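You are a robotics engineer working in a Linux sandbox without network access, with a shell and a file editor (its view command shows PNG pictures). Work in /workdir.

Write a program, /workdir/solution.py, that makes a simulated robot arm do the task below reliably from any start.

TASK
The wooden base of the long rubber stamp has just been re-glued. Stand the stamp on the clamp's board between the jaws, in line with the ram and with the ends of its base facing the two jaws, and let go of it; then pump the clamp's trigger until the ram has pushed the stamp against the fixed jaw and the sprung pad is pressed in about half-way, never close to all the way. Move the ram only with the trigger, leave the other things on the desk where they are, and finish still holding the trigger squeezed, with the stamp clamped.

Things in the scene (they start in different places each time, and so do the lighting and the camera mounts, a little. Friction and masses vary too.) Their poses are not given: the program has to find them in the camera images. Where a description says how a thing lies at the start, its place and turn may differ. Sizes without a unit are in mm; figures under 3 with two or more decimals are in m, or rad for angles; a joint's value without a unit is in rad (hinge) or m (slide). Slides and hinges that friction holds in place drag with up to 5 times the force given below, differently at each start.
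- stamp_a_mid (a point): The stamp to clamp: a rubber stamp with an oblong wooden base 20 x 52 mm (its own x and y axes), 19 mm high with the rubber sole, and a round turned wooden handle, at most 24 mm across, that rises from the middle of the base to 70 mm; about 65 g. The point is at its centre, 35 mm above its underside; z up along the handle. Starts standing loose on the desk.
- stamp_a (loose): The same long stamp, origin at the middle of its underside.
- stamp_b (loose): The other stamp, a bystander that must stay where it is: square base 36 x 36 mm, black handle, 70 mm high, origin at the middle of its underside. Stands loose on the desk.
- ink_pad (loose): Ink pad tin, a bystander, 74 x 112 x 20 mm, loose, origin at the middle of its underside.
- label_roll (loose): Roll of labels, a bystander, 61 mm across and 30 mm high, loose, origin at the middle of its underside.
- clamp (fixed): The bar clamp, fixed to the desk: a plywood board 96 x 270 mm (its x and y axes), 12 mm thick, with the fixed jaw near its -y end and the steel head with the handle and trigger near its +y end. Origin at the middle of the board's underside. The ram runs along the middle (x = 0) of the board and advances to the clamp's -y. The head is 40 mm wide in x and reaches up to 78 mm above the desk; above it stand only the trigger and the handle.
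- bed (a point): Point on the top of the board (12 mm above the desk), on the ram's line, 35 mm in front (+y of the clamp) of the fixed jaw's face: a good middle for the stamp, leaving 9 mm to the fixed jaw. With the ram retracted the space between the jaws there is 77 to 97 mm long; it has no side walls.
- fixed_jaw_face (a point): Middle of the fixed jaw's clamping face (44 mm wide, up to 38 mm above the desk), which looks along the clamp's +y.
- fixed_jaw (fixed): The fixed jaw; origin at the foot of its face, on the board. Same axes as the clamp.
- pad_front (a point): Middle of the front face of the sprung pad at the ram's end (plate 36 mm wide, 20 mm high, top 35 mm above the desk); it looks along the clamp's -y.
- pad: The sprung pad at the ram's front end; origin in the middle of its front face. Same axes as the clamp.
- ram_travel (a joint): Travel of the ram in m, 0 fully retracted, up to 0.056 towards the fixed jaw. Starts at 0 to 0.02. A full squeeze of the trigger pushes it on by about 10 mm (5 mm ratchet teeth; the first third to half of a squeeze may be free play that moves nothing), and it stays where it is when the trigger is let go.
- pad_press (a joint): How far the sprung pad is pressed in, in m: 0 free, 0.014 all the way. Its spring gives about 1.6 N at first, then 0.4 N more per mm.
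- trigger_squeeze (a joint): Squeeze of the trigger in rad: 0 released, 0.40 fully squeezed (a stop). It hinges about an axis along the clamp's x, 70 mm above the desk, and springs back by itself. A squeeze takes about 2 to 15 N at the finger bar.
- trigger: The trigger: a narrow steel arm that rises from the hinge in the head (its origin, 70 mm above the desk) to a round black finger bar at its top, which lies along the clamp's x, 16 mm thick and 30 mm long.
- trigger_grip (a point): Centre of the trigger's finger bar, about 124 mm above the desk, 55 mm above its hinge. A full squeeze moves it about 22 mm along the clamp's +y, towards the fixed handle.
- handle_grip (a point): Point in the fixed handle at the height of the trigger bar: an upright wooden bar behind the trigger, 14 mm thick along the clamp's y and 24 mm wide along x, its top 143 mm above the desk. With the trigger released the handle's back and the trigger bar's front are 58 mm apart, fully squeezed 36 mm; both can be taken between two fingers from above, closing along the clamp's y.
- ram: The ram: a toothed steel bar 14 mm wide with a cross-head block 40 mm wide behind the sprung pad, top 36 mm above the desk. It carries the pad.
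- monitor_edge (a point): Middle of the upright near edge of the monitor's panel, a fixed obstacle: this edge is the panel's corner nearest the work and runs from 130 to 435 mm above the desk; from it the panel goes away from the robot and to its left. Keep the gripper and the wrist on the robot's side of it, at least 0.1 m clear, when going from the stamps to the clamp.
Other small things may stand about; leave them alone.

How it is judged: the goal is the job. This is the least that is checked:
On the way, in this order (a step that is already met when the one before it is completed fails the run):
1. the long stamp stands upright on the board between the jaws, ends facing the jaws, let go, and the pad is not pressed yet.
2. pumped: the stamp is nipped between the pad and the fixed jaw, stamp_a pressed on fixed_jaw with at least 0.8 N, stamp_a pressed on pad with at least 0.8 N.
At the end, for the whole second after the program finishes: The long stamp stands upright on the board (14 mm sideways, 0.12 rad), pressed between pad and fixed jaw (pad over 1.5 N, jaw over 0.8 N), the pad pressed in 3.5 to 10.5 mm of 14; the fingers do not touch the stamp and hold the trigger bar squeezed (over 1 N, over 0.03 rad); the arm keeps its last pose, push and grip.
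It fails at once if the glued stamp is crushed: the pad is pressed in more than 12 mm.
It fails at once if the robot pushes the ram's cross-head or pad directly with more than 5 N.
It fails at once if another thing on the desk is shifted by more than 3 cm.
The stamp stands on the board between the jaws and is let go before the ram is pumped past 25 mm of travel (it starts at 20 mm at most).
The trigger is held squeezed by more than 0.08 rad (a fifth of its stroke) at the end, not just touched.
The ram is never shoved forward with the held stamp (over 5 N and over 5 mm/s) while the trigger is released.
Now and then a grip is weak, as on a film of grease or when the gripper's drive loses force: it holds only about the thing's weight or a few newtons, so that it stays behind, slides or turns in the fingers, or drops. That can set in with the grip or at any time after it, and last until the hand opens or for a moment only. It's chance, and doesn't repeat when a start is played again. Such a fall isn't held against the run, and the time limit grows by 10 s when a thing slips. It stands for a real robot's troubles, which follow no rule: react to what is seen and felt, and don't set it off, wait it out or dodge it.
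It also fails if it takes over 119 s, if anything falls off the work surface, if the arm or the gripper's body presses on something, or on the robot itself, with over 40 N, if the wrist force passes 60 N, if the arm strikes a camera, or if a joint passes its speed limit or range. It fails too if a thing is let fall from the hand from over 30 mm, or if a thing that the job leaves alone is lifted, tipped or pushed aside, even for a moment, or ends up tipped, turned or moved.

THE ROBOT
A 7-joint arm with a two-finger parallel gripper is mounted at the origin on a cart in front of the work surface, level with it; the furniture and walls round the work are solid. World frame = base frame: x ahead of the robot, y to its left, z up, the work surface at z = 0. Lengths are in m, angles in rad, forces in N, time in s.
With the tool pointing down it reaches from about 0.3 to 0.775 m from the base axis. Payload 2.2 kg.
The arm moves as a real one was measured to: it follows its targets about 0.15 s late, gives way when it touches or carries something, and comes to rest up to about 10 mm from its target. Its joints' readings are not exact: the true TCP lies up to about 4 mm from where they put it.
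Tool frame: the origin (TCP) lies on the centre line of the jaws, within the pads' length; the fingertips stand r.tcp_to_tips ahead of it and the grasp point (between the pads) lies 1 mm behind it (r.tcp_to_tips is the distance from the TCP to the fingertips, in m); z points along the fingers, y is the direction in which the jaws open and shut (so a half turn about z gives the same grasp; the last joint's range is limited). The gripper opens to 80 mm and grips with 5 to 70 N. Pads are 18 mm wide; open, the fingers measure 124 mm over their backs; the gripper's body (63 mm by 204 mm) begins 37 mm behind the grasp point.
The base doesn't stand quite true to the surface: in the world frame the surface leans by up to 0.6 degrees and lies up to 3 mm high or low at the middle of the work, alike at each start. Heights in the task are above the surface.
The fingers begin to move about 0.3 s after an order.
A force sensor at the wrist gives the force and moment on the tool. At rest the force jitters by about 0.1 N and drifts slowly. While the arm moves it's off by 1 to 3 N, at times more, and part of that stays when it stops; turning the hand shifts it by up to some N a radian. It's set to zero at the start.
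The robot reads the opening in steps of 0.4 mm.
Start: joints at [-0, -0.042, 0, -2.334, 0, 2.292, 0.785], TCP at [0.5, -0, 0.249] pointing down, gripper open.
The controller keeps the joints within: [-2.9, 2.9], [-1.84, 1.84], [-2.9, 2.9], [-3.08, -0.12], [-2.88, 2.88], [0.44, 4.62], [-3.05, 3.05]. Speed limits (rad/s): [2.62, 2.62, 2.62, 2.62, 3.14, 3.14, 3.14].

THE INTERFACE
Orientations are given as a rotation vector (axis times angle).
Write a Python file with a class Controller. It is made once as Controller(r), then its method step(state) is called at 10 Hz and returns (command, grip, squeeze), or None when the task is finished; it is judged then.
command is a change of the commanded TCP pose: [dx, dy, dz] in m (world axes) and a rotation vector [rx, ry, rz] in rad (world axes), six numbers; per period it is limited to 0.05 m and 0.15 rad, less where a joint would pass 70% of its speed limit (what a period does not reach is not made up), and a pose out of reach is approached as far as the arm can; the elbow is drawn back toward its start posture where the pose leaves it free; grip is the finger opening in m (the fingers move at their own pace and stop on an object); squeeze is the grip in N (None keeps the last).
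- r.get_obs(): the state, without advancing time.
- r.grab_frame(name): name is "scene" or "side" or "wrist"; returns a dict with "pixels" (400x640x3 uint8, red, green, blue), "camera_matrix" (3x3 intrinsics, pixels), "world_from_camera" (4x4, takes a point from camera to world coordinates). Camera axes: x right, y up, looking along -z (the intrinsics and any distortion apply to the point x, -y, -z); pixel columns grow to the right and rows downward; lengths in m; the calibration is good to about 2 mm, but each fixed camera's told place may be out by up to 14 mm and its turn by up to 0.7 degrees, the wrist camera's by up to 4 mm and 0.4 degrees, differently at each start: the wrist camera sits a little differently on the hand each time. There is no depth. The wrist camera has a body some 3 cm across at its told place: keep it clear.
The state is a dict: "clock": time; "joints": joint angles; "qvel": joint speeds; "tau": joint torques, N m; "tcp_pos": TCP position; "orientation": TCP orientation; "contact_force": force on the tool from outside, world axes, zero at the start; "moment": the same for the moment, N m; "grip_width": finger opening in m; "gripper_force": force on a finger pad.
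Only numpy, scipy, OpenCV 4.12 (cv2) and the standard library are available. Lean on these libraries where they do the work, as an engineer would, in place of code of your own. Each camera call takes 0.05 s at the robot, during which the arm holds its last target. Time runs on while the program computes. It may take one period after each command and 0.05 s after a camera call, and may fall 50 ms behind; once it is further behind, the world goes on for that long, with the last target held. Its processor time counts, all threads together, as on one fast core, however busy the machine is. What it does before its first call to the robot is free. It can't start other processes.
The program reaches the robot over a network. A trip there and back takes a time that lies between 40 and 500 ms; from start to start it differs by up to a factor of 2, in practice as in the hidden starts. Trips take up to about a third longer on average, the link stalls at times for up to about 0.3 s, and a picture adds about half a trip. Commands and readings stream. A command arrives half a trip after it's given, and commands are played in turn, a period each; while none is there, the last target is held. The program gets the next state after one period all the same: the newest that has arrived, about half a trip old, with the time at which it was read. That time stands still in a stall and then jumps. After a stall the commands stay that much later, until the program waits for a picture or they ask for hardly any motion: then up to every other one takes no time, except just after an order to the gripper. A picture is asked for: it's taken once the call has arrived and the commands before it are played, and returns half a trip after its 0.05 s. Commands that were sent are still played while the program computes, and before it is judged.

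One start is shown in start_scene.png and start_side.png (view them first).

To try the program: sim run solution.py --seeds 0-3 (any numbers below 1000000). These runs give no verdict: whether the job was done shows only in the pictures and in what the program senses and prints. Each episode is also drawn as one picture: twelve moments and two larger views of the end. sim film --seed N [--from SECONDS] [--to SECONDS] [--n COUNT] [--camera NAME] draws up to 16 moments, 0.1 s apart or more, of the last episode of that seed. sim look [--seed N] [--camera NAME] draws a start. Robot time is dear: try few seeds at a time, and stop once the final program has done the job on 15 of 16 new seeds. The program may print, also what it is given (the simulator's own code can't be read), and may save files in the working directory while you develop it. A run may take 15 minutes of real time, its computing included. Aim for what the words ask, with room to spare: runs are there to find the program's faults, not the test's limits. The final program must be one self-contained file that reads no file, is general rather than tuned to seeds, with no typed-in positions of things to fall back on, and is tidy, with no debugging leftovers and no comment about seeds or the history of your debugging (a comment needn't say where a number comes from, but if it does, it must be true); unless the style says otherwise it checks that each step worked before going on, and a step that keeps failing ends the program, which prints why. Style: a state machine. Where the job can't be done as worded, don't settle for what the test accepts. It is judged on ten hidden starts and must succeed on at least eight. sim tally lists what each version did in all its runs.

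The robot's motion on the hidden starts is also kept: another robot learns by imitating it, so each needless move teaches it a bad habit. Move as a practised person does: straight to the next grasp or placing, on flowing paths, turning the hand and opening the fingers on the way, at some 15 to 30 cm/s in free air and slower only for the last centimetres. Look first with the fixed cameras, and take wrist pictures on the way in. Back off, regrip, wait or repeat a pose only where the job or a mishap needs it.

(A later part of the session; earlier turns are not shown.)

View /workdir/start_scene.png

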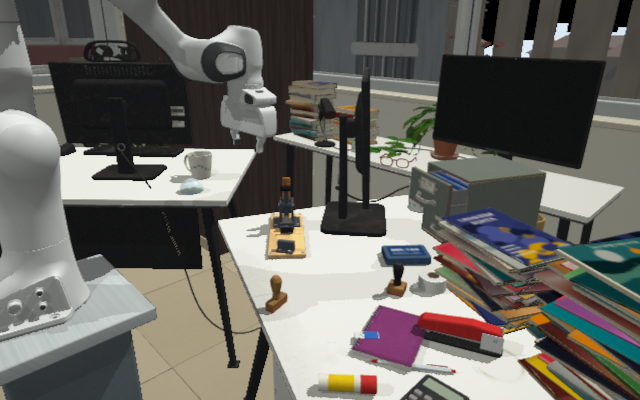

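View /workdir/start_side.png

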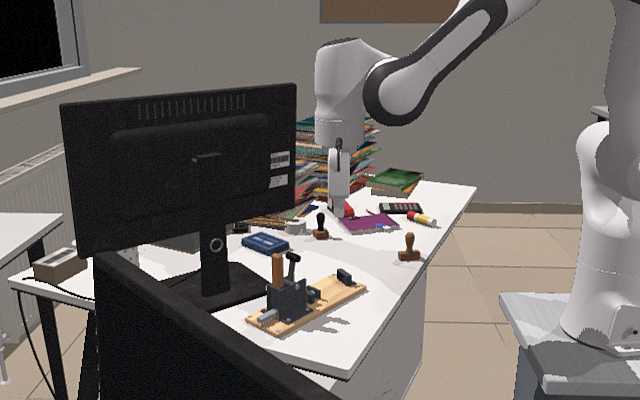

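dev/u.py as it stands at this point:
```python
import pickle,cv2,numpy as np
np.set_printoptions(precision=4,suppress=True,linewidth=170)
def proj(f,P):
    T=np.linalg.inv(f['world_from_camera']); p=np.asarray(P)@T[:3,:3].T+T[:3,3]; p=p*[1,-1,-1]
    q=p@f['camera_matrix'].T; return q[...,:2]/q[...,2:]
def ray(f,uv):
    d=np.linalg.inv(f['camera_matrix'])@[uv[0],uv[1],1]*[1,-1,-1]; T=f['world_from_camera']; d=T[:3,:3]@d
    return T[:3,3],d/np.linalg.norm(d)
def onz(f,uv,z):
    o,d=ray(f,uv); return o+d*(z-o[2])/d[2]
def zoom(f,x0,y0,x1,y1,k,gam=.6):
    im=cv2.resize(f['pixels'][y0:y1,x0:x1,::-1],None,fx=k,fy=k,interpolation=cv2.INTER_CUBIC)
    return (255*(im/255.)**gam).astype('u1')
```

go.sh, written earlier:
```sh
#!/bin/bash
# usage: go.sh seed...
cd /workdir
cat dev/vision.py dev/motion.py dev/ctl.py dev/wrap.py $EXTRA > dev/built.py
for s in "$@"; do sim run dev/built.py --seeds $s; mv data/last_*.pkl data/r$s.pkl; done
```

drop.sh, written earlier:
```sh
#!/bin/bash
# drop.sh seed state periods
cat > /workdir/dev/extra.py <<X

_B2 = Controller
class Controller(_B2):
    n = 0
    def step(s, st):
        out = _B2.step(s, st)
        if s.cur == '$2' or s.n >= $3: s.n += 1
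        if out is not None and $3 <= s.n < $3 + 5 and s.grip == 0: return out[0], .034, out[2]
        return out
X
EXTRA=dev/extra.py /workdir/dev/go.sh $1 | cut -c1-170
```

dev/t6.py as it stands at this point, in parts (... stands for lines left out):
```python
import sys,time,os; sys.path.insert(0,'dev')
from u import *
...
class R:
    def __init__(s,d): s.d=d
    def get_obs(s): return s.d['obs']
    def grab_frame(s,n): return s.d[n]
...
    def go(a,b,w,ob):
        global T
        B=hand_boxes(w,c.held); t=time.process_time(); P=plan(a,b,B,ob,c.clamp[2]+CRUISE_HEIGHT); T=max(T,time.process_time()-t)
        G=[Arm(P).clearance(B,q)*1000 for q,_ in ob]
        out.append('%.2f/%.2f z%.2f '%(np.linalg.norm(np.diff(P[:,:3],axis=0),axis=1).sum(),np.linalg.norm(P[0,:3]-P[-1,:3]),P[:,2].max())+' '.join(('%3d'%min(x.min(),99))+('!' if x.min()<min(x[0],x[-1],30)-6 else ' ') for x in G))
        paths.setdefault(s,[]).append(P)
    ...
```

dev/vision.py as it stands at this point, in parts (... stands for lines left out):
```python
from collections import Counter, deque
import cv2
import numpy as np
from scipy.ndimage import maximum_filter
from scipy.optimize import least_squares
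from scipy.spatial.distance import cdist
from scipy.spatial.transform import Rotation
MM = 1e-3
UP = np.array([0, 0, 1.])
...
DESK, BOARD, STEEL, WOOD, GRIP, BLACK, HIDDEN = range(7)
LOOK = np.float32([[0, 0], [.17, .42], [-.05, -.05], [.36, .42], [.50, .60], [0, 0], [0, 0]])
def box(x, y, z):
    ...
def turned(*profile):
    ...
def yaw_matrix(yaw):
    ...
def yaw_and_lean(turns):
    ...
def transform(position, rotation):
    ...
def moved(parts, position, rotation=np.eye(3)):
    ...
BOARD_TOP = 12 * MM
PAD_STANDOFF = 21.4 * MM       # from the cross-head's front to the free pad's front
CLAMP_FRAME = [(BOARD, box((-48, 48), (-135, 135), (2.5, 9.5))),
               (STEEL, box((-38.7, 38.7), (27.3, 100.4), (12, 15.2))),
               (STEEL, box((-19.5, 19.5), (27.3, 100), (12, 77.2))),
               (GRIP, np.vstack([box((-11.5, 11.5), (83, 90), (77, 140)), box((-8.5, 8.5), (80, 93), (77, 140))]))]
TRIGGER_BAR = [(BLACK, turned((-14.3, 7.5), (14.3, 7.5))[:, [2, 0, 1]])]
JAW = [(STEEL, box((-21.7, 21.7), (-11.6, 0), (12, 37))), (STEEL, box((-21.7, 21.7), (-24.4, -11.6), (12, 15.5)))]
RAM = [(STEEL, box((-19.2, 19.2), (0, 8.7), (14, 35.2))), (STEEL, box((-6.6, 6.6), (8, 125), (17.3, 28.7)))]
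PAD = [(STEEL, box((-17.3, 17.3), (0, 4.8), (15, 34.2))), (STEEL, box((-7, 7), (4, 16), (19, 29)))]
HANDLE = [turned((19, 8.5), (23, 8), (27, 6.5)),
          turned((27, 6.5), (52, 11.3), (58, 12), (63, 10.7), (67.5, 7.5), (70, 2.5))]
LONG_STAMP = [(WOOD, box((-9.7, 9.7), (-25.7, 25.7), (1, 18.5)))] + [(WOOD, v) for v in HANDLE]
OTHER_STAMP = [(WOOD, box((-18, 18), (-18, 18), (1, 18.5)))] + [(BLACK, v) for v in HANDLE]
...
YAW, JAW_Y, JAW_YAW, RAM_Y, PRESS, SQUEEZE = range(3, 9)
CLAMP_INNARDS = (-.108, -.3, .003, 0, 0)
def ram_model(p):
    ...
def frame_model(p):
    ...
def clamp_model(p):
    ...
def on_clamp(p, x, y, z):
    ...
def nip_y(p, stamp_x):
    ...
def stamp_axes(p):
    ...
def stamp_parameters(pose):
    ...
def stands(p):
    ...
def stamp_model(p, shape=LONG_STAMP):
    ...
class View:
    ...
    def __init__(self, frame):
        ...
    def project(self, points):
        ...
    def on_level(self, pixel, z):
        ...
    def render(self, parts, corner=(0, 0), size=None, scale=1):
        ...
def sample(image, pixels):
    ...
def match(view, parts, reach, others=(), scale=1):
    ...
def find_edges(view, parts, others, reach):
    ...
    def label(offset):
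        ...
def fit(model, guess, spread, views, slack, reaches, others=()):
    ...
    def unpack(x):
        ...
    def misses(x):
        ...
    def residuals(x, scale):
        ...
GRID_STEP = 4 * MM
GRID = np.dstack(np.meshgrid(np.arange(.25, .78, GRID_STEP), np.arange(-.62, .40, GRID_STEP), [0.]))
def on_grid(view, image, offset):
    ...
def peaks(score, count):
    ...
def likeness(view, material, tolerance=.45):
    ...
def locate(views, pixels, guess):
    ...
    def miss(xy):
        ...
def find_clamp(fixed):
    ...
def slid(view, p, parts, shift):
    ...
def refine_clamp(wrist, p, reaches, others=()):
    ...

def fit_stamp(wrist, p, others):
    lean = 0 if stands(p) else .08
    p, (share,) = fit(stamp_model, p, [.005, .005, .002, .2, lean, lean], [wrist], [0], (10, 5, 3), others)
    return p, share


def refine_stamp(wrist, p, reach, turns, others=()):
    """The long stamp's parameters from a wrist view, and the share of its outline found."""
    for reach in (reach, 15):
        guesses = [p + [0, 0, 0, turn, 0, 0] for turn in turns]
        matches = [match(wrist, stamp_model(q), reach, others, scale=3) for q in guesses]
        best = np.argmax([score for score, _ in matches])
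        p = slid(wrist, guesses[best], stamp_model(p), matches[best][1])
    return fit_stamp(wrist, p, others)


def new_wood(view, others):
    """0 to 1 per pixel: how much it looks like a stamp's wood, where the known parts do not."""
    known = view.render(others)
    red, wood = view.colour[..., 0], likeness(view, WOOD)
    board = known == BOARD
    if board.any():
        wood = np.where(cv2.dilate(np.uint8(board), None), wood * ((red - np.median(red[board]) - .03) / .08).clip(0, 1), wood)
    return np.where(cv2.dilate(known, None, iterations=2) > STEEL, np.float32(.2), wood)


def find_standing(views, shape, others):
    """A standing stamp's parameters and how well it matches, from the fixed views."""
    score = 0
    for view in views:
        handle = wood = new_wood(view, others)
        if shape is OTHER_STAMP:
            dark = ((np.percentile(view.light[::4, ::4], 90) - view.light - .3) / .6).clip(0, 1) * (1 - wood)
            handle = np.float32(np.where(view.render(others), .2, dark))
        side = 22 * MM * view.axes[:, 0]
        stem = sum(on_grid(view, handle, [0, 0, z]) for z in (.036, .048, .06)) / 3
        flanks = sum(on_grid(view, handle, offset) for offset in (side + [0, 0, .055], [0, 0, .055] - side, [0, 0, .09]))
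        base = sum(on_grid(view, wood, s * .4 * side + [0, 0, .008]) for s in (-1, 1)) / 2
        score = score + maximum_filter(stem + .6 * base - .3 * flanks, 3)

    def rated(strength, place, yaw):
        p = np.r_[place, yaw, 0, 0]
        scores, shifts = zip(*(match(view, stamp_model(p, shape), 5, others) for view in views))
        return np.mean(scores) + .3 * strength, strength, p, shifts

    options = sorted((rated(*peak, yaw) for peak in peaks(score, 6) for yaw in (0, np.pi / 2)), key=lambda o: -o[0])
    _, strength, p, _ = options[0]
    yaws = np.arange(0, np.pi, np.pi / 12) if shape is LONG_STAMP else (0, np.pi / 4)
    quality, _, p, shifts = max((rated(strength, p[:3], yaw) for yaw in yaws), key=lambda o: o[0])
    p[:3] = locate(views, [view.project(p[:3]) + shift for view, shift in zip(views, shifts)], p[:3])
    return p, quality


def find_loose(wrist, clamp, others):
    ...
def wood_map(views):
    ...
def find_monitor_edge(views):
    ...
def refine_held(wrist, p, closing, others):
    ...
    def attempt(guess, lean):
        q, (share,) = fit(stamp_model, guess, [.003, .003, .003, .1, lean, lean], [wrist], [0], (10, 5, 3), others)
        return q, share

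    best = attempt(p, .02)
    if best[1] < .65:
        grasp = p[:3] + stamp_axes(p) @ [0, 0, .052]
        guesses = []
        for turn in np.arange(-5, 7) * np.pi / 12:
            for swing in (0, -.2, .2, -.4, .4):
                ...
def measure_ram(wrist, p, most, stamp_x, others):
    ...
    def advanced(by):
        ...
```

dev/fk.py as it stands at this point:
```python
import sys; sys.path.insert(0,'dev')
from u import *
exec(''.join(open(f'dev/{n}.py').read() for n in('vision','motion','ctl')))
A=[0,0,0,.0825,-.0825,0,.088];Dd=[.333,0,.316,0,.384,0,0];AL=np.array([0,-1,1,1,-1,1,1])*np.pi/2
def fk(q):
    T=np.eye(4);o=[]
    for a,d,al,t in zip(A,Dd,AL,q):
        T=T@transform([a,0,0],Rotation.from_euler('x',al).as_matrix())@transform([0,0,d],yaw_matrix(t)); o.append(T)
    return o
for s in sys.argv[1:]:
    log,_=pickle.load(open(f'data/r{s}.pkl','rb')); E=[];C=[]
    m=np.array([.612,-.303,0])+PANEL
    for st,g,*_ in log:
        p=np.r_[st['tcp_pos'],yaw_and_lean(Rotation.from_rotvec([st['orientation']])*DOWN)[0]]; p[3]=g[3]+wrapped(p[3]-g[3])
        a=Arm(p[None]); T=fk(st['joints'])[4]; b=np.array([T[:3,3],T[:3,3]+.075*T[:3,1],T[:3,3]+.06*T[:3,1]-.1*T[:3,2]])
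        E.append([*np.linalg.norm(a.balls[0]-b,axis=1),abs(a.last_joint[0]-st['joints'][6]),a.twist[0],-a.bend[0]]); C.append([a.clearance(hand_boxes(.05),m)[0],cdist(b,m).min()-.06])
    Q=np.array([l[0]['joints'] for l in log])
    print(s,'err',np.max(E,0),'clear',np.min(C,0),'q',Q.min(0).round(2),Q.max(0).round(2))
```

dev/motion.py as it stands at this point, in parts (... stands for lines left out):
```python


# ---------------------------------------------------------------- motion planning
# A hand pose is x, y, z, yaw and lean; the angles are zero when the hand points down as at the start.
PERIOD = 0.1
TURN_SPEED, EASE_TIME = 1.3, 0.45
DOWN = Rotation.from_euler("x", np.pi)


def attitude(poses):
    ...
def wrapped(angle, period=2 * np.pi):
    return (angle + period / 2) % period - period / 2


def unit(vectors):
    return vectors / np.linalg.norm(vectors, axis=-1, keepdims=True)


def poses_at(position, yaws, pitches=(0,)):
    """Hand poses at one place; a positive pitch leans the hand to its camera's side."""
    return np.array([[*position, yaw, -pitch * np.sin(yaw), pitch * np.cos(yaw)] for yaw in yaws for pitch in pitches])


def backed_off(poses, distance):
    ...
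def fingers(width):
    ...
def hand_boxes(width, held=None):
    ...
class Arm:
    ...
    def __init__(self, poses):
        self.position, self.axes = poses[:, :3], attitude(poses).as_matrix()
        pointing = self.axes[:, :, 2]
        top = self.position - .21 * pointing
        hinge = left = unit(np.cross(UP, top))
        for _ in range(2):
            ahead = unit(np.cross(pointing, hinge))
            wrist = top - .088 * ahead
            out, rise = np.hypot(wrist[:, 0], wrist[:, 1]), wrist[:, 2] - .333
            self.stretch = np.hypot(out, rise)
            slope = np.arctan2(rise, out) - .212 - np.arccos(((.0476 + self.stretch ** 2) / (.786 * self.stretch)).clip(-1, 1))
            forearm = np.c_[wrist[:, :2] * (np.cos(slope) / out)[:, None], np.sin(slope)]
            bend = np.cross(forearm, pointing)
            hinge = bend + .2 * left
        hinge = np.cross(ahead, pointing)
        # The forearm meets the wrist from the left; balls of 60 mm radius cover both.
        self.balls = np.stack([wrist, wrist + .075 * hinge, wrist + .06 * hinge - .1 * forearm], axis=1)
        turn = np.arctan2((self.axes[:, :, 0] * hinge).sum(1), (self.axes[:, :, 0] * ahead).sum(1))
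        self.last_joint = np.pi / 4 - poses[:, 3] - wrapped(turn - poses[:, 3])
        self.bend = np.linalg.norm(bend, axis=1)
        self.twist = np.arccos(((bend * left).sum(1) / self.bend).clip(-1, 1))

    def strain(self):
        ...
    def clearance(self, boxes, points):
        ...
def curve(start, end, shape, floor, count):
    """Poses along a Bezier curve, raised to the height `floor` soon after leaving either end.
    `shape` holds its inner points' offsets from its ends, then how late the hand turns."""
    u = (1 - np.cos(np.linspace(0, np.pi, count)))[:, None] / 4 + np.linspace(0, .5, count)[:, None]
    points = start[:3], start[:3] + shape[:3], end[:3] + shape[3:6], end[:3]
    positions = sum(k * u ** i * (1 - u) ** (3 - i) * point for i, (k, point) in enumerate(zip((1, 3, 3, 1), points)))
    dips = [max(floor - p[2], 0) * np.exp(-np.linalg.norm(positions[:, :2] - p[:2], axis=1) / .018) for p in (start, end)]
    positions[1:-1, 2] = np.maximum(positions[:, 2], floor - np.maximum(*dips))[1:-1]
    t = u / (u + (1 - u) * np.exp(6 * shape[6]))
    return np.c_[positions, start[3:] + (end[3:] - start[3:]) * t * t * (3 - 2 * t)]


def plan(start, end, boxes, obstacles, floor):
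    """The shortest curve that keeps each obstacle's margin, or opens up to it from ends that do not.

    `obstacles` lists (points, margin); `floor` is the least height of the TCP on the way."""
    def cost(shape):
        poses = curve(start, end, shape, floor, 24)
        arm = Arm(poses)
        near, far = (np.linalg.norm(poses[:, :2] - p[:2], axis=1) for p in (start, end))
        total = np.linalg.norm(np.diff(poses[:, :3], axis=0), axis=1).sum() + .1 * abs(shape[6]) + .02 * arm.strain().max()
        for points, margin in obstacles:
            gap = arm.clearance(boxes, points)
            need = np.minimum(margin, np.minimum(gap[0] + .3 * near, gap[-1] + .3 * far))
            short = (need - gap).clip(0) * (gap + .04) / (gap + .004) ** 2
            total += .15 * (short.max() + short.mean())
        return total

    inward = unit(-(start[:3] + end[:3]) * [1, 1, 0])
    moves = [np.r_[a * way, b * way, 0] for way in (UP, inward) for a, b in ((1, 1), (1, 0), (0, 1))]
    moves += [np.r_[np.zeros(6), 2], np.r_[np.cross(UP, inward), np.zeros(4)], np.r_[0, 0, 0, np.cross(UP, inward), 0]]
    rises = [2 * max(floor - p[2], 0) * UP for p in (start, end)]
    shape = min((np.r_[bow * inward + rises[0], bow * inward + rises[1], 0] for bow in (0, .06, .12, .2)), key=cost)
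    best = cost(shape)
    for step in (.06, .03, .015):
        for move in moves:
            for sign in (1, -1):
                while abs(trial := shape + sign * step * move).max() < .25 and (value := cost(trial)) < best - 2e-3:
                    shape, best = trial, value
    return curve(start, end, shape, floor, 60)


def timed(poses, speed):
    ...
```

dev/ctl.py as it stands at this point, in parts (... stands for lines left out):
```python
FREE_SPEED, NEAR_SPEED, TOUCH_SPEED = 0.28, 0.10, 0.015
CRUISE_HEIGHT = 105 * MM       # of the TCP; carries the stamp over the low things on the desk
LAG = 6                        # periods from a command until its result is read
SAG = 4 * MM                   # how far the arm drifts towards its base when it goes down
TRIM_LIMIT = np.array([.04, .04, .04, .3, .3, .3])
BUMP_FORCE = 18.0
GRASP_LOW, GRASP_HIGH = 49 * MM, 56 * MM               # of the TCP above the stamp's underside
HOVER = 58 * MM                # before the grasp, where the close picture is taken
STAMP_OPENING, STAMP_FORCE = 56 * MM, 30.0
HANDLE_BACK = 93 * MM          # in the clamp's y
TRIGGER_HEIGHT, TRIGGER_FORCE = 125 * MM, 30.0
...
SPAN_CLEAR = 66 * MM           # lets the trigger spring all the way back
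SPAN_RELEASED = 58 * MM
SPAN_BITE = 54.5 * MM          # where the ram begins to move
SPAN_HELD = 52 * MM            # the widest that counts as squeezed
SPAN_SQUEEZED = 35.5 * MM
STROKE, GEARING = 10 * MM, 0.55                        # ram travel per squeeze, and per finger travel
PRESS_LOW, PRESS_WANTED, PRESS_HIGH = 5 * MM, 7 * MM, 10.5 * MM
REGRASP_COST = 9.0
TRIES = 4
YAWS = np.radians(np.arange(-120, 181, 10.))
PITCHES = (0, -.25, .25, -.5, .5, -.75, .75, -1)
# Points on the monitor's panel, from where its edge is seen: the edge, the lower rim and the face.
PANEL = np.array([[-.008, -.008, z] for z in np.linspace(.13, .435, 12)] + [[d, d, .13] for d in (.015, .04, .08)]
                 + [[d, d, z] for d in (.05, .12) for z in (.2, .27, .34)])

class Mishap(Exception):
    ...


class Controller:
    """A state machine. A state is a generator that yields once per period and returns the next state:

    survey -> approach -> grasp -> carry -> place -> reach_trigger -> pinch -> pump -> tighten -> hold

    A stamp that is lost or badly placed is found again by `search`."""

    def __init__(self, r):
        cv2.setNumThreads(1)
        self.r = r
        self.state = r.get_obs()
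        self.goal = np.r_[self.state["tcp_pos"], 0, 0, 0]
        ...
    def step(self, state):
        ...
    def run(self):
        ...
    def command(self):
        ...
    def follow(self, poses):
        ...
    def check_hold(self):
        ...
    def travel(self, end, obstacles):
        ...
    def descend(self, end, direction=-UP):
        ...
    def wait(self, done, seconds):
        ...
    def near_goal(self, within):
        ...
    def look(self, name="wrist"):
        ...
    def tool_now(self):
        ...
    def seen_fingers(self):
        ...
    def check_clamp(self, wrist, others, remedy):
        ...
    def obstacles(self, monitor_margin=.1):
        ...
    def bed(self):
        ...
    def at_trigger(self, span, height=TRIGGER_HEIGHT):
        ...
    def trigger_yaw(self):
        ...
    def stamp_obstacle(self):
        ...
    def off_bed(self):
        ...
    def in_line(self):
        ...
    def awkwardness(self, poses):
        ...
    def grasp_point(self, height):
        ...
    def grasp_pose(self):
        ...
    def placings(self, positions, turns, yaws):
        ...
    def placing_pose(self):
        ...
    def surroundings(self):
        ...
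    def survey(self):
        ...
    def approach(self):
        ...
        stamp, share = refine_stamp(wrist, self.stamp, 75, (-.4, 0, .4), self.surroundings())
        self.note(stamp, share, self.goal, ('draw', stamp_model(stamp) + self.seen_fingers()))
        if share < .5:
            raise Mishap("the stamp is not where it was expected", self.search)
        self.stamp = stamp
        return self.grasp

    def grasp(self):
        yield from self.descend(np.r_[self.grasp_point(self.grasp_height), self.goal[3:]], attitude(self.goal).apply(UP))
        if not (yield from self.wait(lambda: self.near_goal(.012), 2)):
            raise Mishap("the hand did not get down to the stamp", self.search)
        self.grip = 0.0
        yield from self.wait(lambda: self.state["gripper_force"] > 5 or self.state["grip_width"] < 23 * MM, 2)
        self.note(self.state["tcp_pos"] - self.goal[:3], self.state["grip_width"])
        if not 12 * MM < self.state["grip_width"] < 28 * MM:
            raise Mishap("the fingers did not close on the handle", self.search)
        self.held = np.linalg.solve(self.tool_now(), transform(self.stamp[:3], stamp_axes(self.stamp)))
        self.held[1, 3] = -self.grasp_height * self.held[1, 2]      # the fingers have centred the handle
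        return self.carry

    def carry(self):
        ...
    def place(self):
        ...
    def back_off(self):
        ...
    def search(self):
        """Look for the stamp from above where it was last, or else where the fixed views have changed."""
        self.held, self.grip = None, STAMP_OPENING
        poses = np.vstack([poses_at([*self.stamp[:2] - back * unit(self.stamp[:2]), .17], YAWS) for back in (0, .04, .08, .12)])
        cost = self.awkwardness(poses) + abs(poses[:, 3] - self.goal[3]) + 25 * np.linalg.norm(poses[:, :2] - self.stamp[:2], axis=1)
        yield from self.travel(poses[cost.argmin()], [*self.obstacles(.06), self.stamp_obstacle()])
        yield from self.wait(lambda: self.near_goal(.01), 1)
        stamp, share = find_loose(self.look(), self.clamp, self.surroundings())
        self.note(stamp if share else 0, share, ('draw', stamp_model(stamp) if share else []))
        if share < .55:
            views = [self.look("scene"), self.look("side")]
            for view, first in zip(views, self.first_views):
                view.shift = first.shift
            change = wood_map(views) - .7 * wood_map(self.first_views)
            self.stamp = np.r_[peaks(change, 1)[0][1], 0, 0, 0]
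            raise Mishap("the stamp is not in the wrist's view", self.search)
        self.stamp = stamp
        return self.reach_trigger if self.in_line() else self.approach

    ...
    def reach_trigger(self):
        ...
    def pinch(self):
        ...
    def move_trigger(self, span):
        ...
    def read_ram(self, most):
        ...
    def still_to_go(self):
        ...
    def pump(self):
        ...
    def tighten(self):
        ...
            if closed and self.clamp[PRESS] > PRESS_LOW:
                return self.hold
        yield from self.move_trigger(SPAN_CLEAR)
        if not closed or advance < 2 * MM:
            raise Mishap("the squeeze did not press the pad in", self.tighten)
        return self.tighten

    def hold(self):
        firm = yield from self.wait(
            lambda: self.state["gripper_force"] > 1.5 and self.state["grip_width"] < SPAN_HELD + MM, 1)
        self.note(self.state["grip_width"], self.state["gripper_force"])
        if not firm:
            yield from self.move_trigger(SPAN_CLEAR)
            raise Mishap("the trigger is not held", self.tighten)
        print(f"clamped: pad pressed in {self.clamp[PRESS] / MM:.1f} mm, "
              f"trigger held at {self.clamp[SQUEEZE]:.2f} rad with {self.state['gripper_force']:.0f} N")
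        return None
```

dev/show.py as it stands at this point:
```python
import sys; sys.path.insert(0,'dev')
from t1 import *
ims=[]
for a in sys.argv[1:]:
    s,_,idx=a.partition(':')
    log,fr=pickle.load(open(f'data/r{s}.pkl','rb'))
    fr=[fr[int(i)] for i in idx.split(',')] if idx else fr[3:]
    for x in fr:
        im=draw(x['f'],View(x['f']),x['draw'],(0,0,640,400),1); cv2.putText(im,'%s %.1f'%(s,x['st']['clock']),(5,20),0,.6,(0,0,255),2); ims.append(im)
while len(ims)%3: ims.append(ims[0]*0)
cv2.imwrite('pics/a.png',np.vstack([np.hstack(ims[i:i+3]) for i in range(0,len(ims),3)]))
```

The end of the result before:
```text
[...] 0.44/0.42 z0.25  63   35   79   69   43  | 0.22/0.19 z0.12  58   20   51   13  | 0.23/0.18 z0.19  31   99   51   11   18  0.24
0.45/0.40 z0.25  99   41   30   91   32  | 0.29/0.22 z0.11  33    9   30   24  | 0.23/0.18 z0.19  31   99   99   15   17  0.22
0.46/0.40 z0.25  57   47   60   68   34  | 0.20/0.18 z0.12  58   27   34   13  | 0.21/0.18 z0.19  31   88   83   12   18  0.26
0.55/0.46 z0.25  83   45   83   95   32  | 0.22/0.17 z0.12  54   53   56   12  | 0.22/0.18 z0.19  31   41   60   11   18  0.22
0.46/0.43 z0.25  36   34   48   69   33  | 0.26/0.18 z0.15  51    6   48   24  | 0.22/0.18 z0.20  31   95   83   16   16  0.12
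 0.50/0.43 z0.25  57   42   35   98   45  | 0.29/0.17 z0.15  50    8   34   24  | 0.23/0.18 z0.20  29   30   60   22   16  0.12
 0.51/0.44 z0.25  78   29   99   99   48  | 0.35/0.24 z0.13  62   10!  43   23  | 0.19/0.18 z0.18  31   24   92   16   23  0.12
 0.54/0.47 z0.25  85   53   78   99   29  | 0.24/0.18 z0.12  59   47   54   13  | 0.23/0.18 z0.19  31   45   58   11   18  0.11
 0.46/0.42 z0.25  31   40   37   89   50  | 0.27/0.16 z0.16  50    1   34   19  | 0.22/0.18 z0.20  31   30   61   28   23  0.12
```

```bash
cd /workdir; export OPENBLAS_NUM_THREADS=1; grep -E '\| .{15} ?[0-9]+[ !] +[0-9][ !] ' /tmp/o.txt; cat > /tmp/x.py <<'E'
import sys; exec(open('dev/t6.py').read().replace("paths.setdefault","\n        if c.held is not None:\n            for i in range(0,36,2): print(P[i].round(3),[int(1000*Arm(P[i:i+1]).clearance(B[k:k+1],ob[1][0])[0]) for k in range(len(B))],int(G[2][i]))\n        paths.setdefault"))
print(c.other)
E
python3 /tmp/x.py 160 
```

```text
[ 0.535 -0.4    0.056  0.     0.    -0.25 ] [40, 31, 18, 83, 77, 31, 16, 1] 34
[ 0.531 -0.405  0.07   0.     0.    -0.25 ] [43, 31, 31, 91, 91, 30, 16, 5] 39
[ 0.527 -0.41   0.081  0.002  0.    -0.25 ] [45, 29, 41, 98, 103, 30, 15, 10] 45
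[ 0.522 -0.415  0.089  0.005  0.001 -0.25 ] [46, 27, 49, 102, 111, 28, 16, 16] 50
[ 0.516 -0.42   0.094  0.009  0.002 -0.25 ] [48, 25, 54, 104, 117, 26, 20, 17] 56
[ 0.51  -0.423  0.103  0.016  0.004 -0.249] [52, 30, 63, 110, 127, 30, 22, 23] 61
[ 0.504 -0.426  0.113  0.025  0.006 -0.249] [58, 36, 73, 118, 138, 28, 23, 26] 67
[ 0.497 -0.428  0.122  0.037  0.009 -0.248] [64, 43, 83, 126, 149, 26, 24, 29] 70
[ 0.491 -0.428  0.13   0.051  0.012 -0.247] [70, 51, 93, 133, 159, 23, 24, 29] 73
[ 0.484 -0.427  0.137  0.068  0.017 -0.247] [75, 59, 102, 139, 168, 21, 25, 31] 77
[ 0.477 -0.425  0.144  0.088  0.021 -0.246] [79, 65, 110, 145, 176, 21, 27, 33] 80
[ 0.47  -0.42   0.149  0.11   0.027 -0.244] [82, 71, 117, 151, 183, 23, 28, 34] 82
[ 0.463 -0.415  0.152  0.134  0.032 -0.243] [84, 76, 122, 154, 188, 24, 29, 35] 85
[ 0.457 -0.408  0.155  0.159  0.039 -0.242] [84, 80, 126, 157, 192, 27, 31, 37] 89
[ 0.451 -0.4    0.156  0.185  0.045 -0.241] [84, 83, 129, 158, 195, 29, 33, 40] 93
[ 0.445 -0.391  0.156  0.212  0.052 -0.239] [84, 84, 130, 159, 196, 30, 35, 43] 98
[ 0.44  -0.381  0.156  0.239  0.058 -0.238] [83, 85, 129, 159, 195, 30, 35, 43] 101
[ 0.435 -0.371  0.154  0.265  0.064 -0.237] [82, 87, 128, 158, 194, 30, 34, 44] 103
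160    0 -14   0 0.46/0.42 z0.25  31   40   37   89   50  | 0.27/0.16 z0.16  50    1   34   19  | 0.22/0.18 z0.20  31   30   61   28   23  0.13
[ 0.4786 -0.3827  0.      0.7854  0.      0.    ]
```

```bash
cd /workdir; export OPENBLAS_NUM_THREADS=1; python3 - <<'E'
s=open('dev/vision.py').read()
old=s[s.index('def refine_stamp('):s.index('def new_wood(')]
new='''def refine_stamp(wrist, p, reach, turns, others=()):
    """The long stamp's parameters from a wrist view, and the share of its outline found."""
    q = p
    for reach in (reach, 15):
        guesses = [q + [0, 0, 0, turn, 0, 0] for turn in turns]
        matches = [match(wrist, stamp_model(guess), reach, others, scale=3) for guess in guesses]
        best = np.argmax([score for score, _ in matches])
        q = slid(wrist, guesses[best], stamp_model(q), matches[best][1])
    best = fit_stamp(wrist, q, others)
    # On the board, wood on wood, the match can lead astray.
    return best if best[1] > .75 else max(best, fit_stamp(wrist, p, others), key=lambda result: result[1])


'''
s=s.replace(old,new)
s=s.replace("for swing in (0, -.2, .2, -.4, .4):","for swing in np.linspace(-.8, .8, 9):")
open('dev/vision.py','w').write(s)
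E
cat > /tmp/y.py <<'E'
import sys,time; sys.path.insert(0,'dev')
from u import *
exec(''.join(open(f'dev/{n}.py').read() for n in('vision','motion','ctl')))
log,fr=pickle.load(open('data/r31.pkl','rb'))
clamp=np.array([ 0.5082,-0.2832,0.0003,-0.6402,-0.108,-0.3,0.0031,0,0])+[ 0.0016,0.0094,0.0036,-0.0023,0.0013,-0.0185,-0.0098,0,0]+np.array([-0.002,0.0007,-0.0028,-0.0006,-0.0013,0.0018,0,0,0])
for i,p in ((7,[0.4525,-0.3008,0.0234,5.2533,0.0135,1.5339]),(9,[0.454,-0.3016,0.0225,5.2312,-0.0141,1.5061])):
    v=View(fr[i]['f']); hand=fr[i]['draw'][-2:]
    print(fit_stamp(v,np.array(p),clamp_model(clamp)+hand), refine_stamp(v,np.array(p),75,(-.4,0,.4),clamp_model(clamp)+hand))
x=fr[4]; v=View(x['f']); hand=x['draw'][:2]
base=x['draw'][2][1]; 
cl=clamp-np.array([-0.002,0.0007,-0.0028,-0.0006,-0.0013,0.0018,0,0,0])
yv=base[2]-base[0]; p=np.r_[base[::2].mean(0)-[0,0,.001],np.arctan2(yv[1],yv[0])-np.pi/2,0,0]
cl_ax=attitude(np.r_[0,0,0,1.86,.72,.21]).apply([0,1,0]); t=time.process_time()
print(p,refine_held(v,p,cl_ax,hand+clamp_model(cl)),time.process_time()-t)
E
python3 /tmp/y.py
```

```text
(array([ 0.4529, -0.3012,  0.026 ,  5.2606,  0.0078,  1.5725]), np.float64(0.9074074074074074)) (array([ 0.4529, -0.3012,  0.026 ,  5.2606,  0.0078,  1.5725]), np.float64(0.9074074074074074))
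(array([ 0.4529, -0.3014,  0.0258,  5.2468, -0.015 ,  1.5592]), np.float64(0.8802395209580839)) (array([ 0.4529, -0.3014,  0.0258,  5.2468, -0.015 ,  1.5592]), np.float64(0.8802395209580839))
[ 0.4632 -0.3341  0.0652 -3.8128  0.      0.    ] (array([ 0.4625, -0.3336,  0.0652, -3.8015,  0.0003, -0.0001]), np.float64(0.19444444444444445)) 1.566507868
```

```bash
cd /workdir; sed -i 's/for swing in np.linspace(-.8, .8, 9):/for swing in (0, -.2, .2, -.4, .4):/' dev/vision.py; dev/go.sh 31 | cut -c1-190; dev/drop.sh 30 carry 11
```

```text
seed 31: ran (25.17 s, 0.76 s of it while the program computed)
  peaks (forces smoothed over 0.04 s; joint_speed as a share of its limit): {'wrist_N': 9.97, 'joint_speed': 0.55}
  printed:
    0.0 survey
    1.4 [ 0.5005 -0.2764  0.     -0.638 ] [ 0.5082 -0.2832  0.0003 -0.6402 -0.108  -0.3     0.0031  0.      0.    ] 0.9316
    1.4 [ 0.614 -0.308  0.   ] [ 0.3638 -0.4331] 1.2721 [ 0.5782 -0.4105  0.      0.7854  0.      0.    ] 1.2408
    1.4 approach
    1.4 path 0.4981 0.4541 0.2484 [0.205  0.2051 0.1671 0.1235 0.1008 0.0966 0.0845] [0.0583 0.0858 0.0845 0.0599 0.0491]
    4.9 [ 0.5722 -0.4145  0.001   1.0036  0.      0.    ] 0.9792 [ 0.5411 -0.4241  0.0914  0.3491  0.2565 -0.7048]
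    4.9 grasp
    7.2 [-0.0001 -0.0002  0.0016] 0.0215
    7.2 carry
    7.2 path 0.1778 0.1441 0.1291 [0.0577 0.0588 0.0672 0.0809 0.0407 0.0412 0.0403] [0.0502 0.0527 0.0392 0.0134]
    10.4 [ 0.0019  0.0094  0.0034 -0.0022  0.0012 -0.0169 -0.0098  0.      0.    ] 0.8448
    10.4 [ 0.0002 -0.0017 -0.0002 -0.0965 -0.0015  0.0046] 0.3333 0.0215
    10.4 place
    12.8 [-0.0003  0.0003 -0.0036] -0.0165 1.7139 -1.1727
    13.7 in line -0.0 0.0 0.0
    13.7 reach_trigger
    13.7 path 0.3177 0.1813 0.2108 [0.0352 0.0523 0.059  0.08   0.0938 0.0852 0.0541] [0.031  0.0216 0.0352 0.0078 0.018 ]
    16.5 [-0.0022  0.0008 -0.0026 -0.0005 -0.001   0.0044  0.0001  0.      0.    ] 0.872
    16.5 0.7711
    16.5 in line 0.003 0.0034 -0.0262
    16.5 pinch
    18.0 pump
    20.0 0.0639 0.0 [-1.5977 -0.8985 -0.0774] ram -0.0178 press 0.0001 geom -0.0131 0.9597
    22.0 0.0616 0.0 [-1.5663 -1.4936 -0.1255] ram -0.0276 press 0.0002 geom -0.0033 0.9621
    22.0 tighten
    23.7 0.0355 20.9243 [ 0.8374 -3.2583 -1.122 ] ram -0.0373 press 0.0072 geom 0.0063 0.9915
    23.7 hold
    23.7 0.0355 20.9243
    clamped: pad pressed in 7.2 mm, trigger held at 0.41 rad with 21 N
seed 31 drawn, picture: /workdir/pics/film_62_31.png
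1 run
seed 30: ran (35.29 s, 1.39 s of it while the program computed)
  peaks (forces smoothed over 0.04 s; joint_speed as a share of its limit): {'wrist_N': 10.75, 'joint_speed': 0.41}
  printed:
    0.0 survey
    1.5 [ 0.5373 -0.1586  0.     -0.5834] [ 0.525  -0.1567 -0.0012 -0.5727 -0.1074 -0.3099  0.0065  0.      0.    ] 0.847
    1.5 [ 0.61  -0.296  0.   ] [ 0.4071 -0.4022] 1.4721 [ 0.4313 -0.3329  0.      1.8326  0.      0.    ] 1.6799
    1.5 approach
    1.5 path 0.3785 0.368 0.2484 [0.1933 0.1871 0.1632 0.1129 0.1    0.0943 0.0845] [0.0855 0.0629 0.0845 0.0906 0.038 ]
    4.5 [ 0.433  -0.3384 -0.003   1.7369  0.      0.    ] 0.6923 [ 0.4313 -0.3329  0.107   1.0472  0.      0.    ]
    4.5 grasp
    6.9 [ 0.0018 -0.0005  0.0017] 0.0227
    6.9 carry
    6.9 path 0.2469 0.1484 0.1273 [0.0867 0.0983 0.1096 0.1067 0.0892 0.0872 0.0717] [0.0307 0.0197 0.0717 0.0239]
    9.2 [ 0.003  -0.0016  0.0005  0.0043 -0.0003 -0.0041 -0.0013  0.      0.    ] 0.8328
    9.2 [-0.0004  0.0002 -0.0002  0.0663  0.0013  0.0001] 0.033 0.0265
    9.2 place
    place: the stamp slipped out; going to search
    9.8 search
    9.8 path 0.0588 0.0588 0.17 [0.0716 0.0723 0.0724 0.0727 0.073  0.0732 0.0732] [0.0284 0.1407 0.0716 0.0659 0.0434]
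    11.5 [ 0.4695 -0.1972  0.0107  1.9406  0.      0.    ] 0.95
    11.5 in line -0.0284 0.0075 -0.6325
    11.5 approach
    11.5 path 0.059 0.059 0.17 [0.0732 0.0735 0.0745 0.076  0.0653 0.063  0.0634] [0.0556 0.1777 0.063  0.0777 0.0378]
    13.4 [ 0.4683 -0.1972  0.0117  1.9391  0.      0.    ] 0.7477 [ 0.4695 -0.1972  0.1177  1.2217  0.      0.    ]
    13.4 grasp
    15.7 [0.0001 0.0002 0.0016] 0.0227
    15.7 carry
    15.7 path 0.0798 0.0593 0.112 [0.0643 0.0712 0.0729 0.0713 0.0687 0.068  0.0673] [0.0328 0.1407 0.0643 0.0156]
    17.3 [-0.0009 -0.0001  0.0012  0.0039  0.0002 -0.0025 -0.      0.      0.    ] 0.8182
    17.3 [ 0.0014 -0.0007 -0.0011  0.0024 -0.0141  0.0062] 0.7865 0.0215
    17.3 place
    19.2 [-0.0015 -0.0001 -0.0016] -0.012 5.1522 -2.0537
    20.1 in line 0.0 0.0 0.0
    20.1 reach_trigger
    20.1 path 0.3365 0.1792 0.1851 [0.0655 0.1336 0.188  0.1878 0.151  0.1179 0.1127] [0.013  0.1206 0.0655 0.0169 0.014 ]
    22.7 [ 0.0025  0.0007 -0.0009 -0.0047 -0.002   0.0017 -0.0003  0.      0.    ] 0.8263
    22.7 0.7955
    22.7 in line 0.0 0.0011 0.034
    22.7 pinch
    24.2 pump
    26.2 0.0635 0.0 [ 0.0634 -0.9209 -0.0293] ram -0.0031 press 0.0002 geom -0.0284 0.878
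    28.2 0.0646 0.0 [ 0.4205 -0.8244 -0.2903] ram -0.0132 press 0.0001 geom -0.0185 0.9583
    30.2 0.0635 0.0 [ 0.4254 -0.5119 -0.2443] ram -0.0233 press -0.0 geom -0.0083 0.9606
    32.2 0.0643 0.0 [ 0.5535 -0.602   0.1195] ram -0.0333 press 0.0031 geom 0.0017 0.9853
    32.2 tighten
    33.9 0.0472 14.857 [ 4.3752 -1.5141 -2.5517] ram -0.0375 press 0.0072 geom 0.0059 1.0
    33.9 hold
    33.9 0.0472 14.857
    clamped: pad pressed in 7.2 mm, trigger held at 0.20 rad with 15 N
seed 30 drawn, picture: /workdir/pics/film_63_30.png
1 run
```

```bash
cd /workdir; export OPENBLAS_NUM_THREADS=1; cat > /tmp/sum.py <<'E'
import sys,re,numpy as np
L=[];ex=0;T=[]
for l in sys.stdin:
    m=re.findall(r'([\d.]+)/([\d.]+) z',l); L.append([float(a)-float(b) for a,b in m]); ex+=l.count('!'); T.append(float(l.split()[-1]))
L=np.array(L); print(L.mean(0).round(3),np.percentile(L,95,axis=0),L.max(0),ex,np.mean(T))
E
cp dev/motion.py dev/motion_a.py
python3 - <<'E'
s=open('dev/motion.py').read()
s=s.replace('''    shape = min((np.r_[bow * inward + rises[0], bow * inward + rises[1], 0] for bow in (0, .06, .12, .2)), key=cost)
''','''    shape = min((np.r_[bow * inward + rises[0] + lift * UP, bow * inward + rises[1] + lift * UP, 0]
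                 for bow in (0, .06, .12, .2) for lift in (0, .06, .12)), key=cost)
''')
open('dev/motion_b.py','w').write(s)
s=s.replace("(.06, .03, .015)","(.06, .03, .03, .015)")
open('dev/motion_c.py','w').write(s)
E
nproc; for m in a b c; do (M=motion_$m python3 dev/t6.py $(seq 0 160) > /tmp/o$m.txt; echo $m $(python3 /tmp/sum.py < /tmp/o$m.txt)) & done; wait
```

```text
4
a [0.034 0.067 0.047] [0.08 0.15 0.1 ] [0.24 0.33 0.16] 74 0.1296273291925466
b [0.034 0.068 0.042] [0.08 0.16 0.06] [0.24 0.33 0.11] 72 0.13788819875776398
c [0.033 0.068 0.041] [0.08 0.16 0.06] [0.24 0.33 0.1 ] 74 0.1640372670807453
```

```bash
cd /workdir; cp dev/motion_b.py dev/motion.py; rm dev/motion_?.py dev/motion_old.py
cat > dev/head.py <<'E'
"""Stand the long rubber stamp between the bar clamp's jaws and pump the trigger until it is clamped.

Things are found by fitting shape models to the outlines in the pictures: first in the fixed views,
then in wrist views taken on the way in. The pad's press is watched from the trigger, so that the
last squeeze goes only as far as it needs to."""
E
cat > dev/build.sh <<'E'
#!/bin/bash
cd /workdir; cat dev/head.py dev/vision.py dev/motion.py dev/ctl.py | grep -v '^ *self\.note(' > solution.py
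E
chmod +x dev/build.sh; dev/build.sh; python3 -m pyflakes solution.py 2>&1 | head; awk 'length>120{print FILENAME": "FNR": "length}' solution.py; wc -l solution.py; grep -n 'note\|seed' solution.py
```

```text
solution.py: 361: 127
solution.py: 375: 121
solution.py: 543: 127
solution.py: 574: 122
solution.py: 588: 123
solution.py: 914: 121
solution.py: 968: 128
solution.py: 969: 133
1073 solution.py
```

```bash
cd /workdir; python3 - <<'E'
def rep(f,*pairs):
    s=open(f).read()
    for a,b in pairs:
        assert s.count(a)==1,a
        s=s.replace(a,b)
    open(f,'w').write(s)
rep('dev/vision.py',
("        wood = np.where(cv2.dilate(np.uint8(board), None), wood * ((red - np.median(red[board]) - .03) / .08).clip(0, 1), wood)\n",
 "        redder = ((red - np.median(red[board]) - .03) / .08).clip(0, 1)\n        wood = np.where(cv2.dilate(np.uint8(board), None), wood * redder, wood)\n"),
("flanks = sum(on_grid(view, handle, offset) for offset in (side + [0, 0, .055], [0, 0, .055] - side, [0, 0, .09]))",
 "flanks = sum(on_grid(view, handle, offset) for offset in (.055 * UP + side, .055 * UP - side, .09 * UP))"))
rep('dev/motion.py',
("            slope = np.arctan2(rise, out) - .212 - np.arccos(((.0476 + self.stretch ** 2) / (.786 * self.stretch)).clip(-1, 1))\n",
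 "            at_wrist = np.arccos(((.0476 + self.stretch ** 2) / (.786 * self.stretch)).clip(-1, 1))\n            slope = np.arctan2(rise, out) - .212 - at_wrist\n"),
("    dips = [max(floor - p[2], 0) * np.exp(-np.linalg.norm(positions[:, :2] - p[:2], axis=1) / .018) for p in (start, end)]\n",
 "    dips = [max(floor - p[2], 0) * np.exp(-level_distance(positions, p) / .018) for p in (start, end)]\n"),
("        near, far = (np.linalg.norm(poses[:, :2] - p[:2], axis=1) for p in (start, end))\n        total = np.linalg.norm(np.diff(poses[:, :3], axis=0), axis=1).sum() + .1 * abs(shape[6]) + .02 * arm.strain().max()\n",
 "        near, far = level_distance(poses, start), level_distance(poses, end)\n        length = np.linalg.norm(np.diff(poses[:, :3], axis=0), axis=1).sum()\n        total = length + .1 * abs(shape[6]) + .02 * arm.strain().max()\n"),
("def poses_at(","def level_distance(poses, place):\n    return np.linalg.norm(poses[:, :2] - place[:2], axis=1)\n\n\ndef poses_at("),
("# A hand pose is x, y, z, yaw and lean; the angles are zero when the hand points down as at the start.","# A hand pose is x, y, z, yaw and lean (x and y of a rotation vector); the angles are zero when the\n# hand points down as at the start."))
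rep('dev/ctl.py',
("        poses = np.vstack([poses_at([*self.stamp[:2] - back * unit(self.stamp[:2]), .17], YAWS) for back in (0, .04, .08, .12)])\n        cost = self.awkwardness(poses) + abs(poses[:, 3] - self.goal[3]) + 25 * np.linalg.norm(poses[:, :2] - self.stamp[:2], axis=1)\n",
 "        spot = self.stamp[:2]\n        poses = np.vstack([poses_at([*spot - back * unit(spot), .17], YAWS) for back in (0, .04, .08, .12)])\n        cost = self.awkwardness(poses) + abs(poses[:, 3] - self.goal[3]) + 25 * level_distance(poses, spot)\n"),
("        yield from self.descend(np.r_[self.grasp_point(self.grasp_height), self.goal[3:]], attitude(self.goal).apply(UP))\n",
 "        pose = np.r_[self.grasp_point(self.grasp_height), self.goal[3:]]\n        yield from self.descend(pose, attitude(pose).apply(UP))\n"),
("    def grasp(self):\n",'    def grasp(self):\n        """Go in along the fingers and close them on the handle."""\n'),
("    def hold(self):\n",'    def hold(self):\n        """Finish, once the fingers are felt to hold the trigger squeezed."""\n'),
("    A stamp that is lost or badly placed is found again by `search`.","    A stamp that is lost or badly placed is found again by `search`; a bump leads to `back_off`.\n    A state that has failed TRIES times ends the program."),
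("REGRASP_COST = 9.0\n","REGRASP_COST = 9.0             # in rad of turning the hand\n"),
)
E
dev/build.sh; awk 'length>120{print FILENAME": "FNR": "length}' solution.py; sim run solution.py --seeds 100-103
```

```text
seed 100: ran (24.27 s, 0.55 s of it while the program computed)
  peaks (forces smoothed over 0.04 s; joint_speed as a share of its limit): {'wrist_N': 9.18, 'joint_speed': 0.3}
  printed:
    clamped: pad pressed in 6.5 mm, trigger held at 0.33 rad with 12 N
seed 101: ran (22.7 s, 0.83 s of it while the program computed)
  peaks (forces smoothed over 0.04 s; joint_speed as a share of its limit): {'wrist_N': 9.03, 'joint_speed': 0.43}
  printed:
    clamped: pad pressed in 7.2 mm, trigger held at 0.35 rad with 11 N
seed 102: ran (25.47 s, 0.71 s of it while the program computed)
  peaks (forces smoothed over 0.04 s; joint_speed as a share of its limit): {'wrist_N': 10.71, 'joint_speed': 0.47}
  printed:
    clamped: pad pressed in 6.9 mm, trigger held at 0.41 rad with 25 N
seed 103: ran (24.75 s, 0.58 s of it while the program computed)
  peaks (forces smoothed over 0.04 s; joint_speed as a share of its limit): {'wrist_N': 10.31, 'joint_speed': 0.34}
  printed:
    clamped: pad pressed in 5.4 mm, trigger held at 0.30 rad with 11 N
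seed 100 drawn, picture: /workdir/pics/film_67_100.png
seed 101 drawn, picture: /workdir/pics/film_67_101.png
seed 102 drawn, picture: /workdir/pics/film_67_102.png
seed 103 drawn, picture: /workdir/pics/film_67_103.png
4 run
```

View /workdir/pics/film_67_103.png

```bash
cd /workdir; cat > dev/ends.py <<'E'
import sys,glob,cv2,numpy as np
ims=[]
for s in sys.argv[1:]:
    f=sorted(glob.glob(f'pics/film_*_{s}.png'),key=lambda p:int(p.split('_')[1]))[-1]; im=cv2.imread(f)[675:].copy(); cv2.putText(im,s,(5,50),0,1,(0,0,255),2); ims.append(cv2.resize(im,None,fx=.8,fy=.8,interpolation=cv2.INTER_AREA))
if len(ims)%2: ims.append(ims[0]*0)
cv2.imwrite('pics/a.png',np.vstack([np.hstack(ims[i:i+2]) for i in range(0,len(ims),2)]))
E
python3 dev/ends.py 100 101 102 103; sim tally | tail -3
```

View /workdir/pics/a.png

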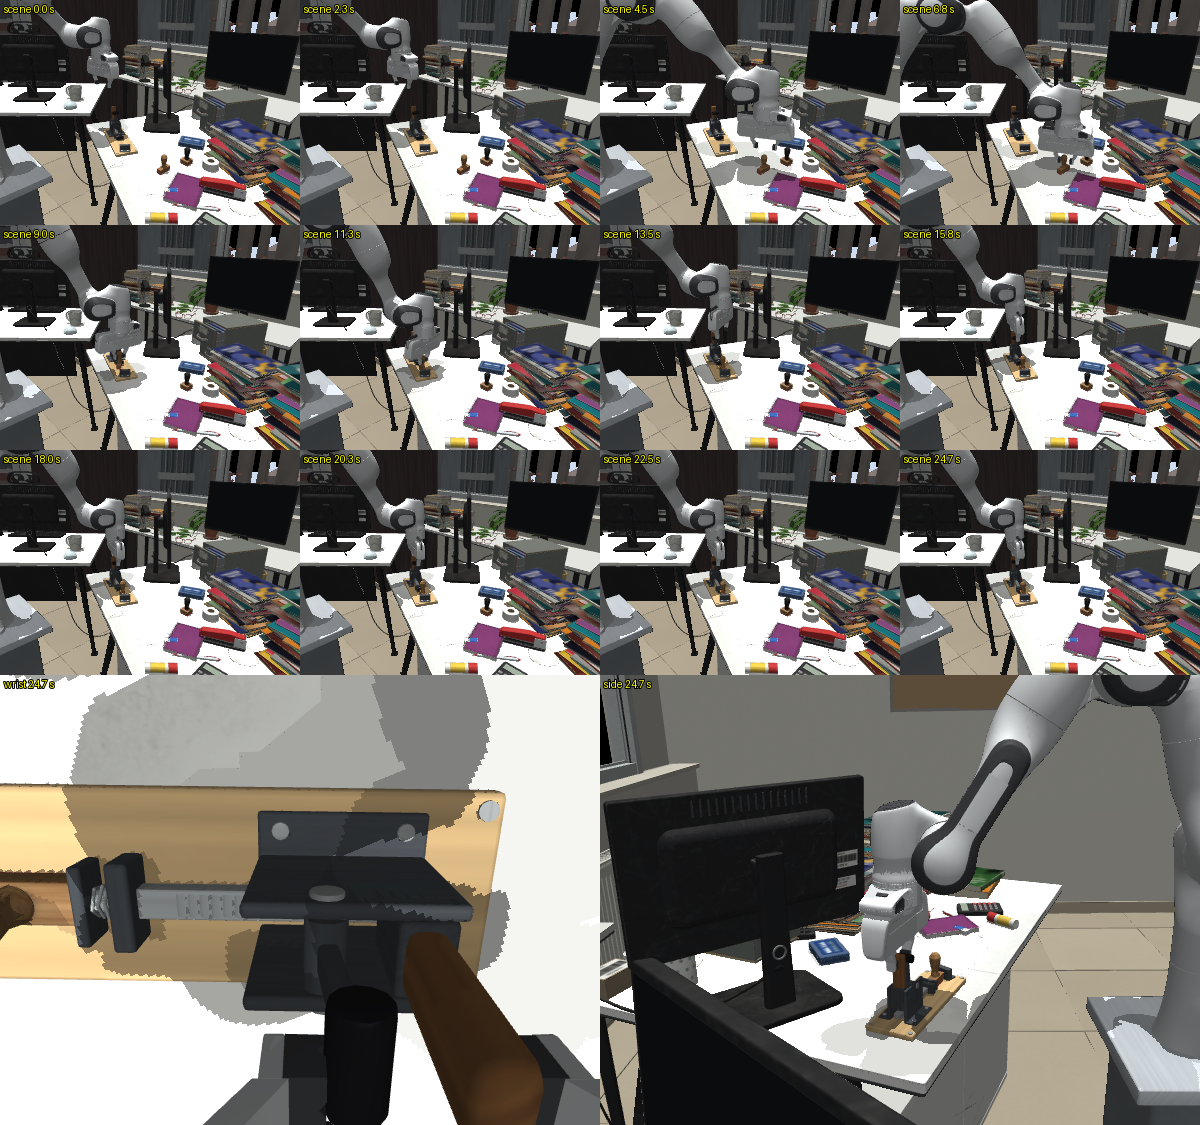

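```text
version 14, dev/built.py: 1 runs, on seeds 31; peak wrist force 10 N, highest fall 0 mm, largest shift of a thing to be left alone 0 mm
version 15, dev/built.py: 1 runs, on seeds 30; peak wrist force 11 N, highest fall 38 mm, largest shift of a thing to be left alone 0 mm
version 16, solution.py as it stands: 4 runs, on seeds 100-103; peak wrist force 11 N, highest fall 0 mm, largest shift of a thing to be left alone 0 mm
```

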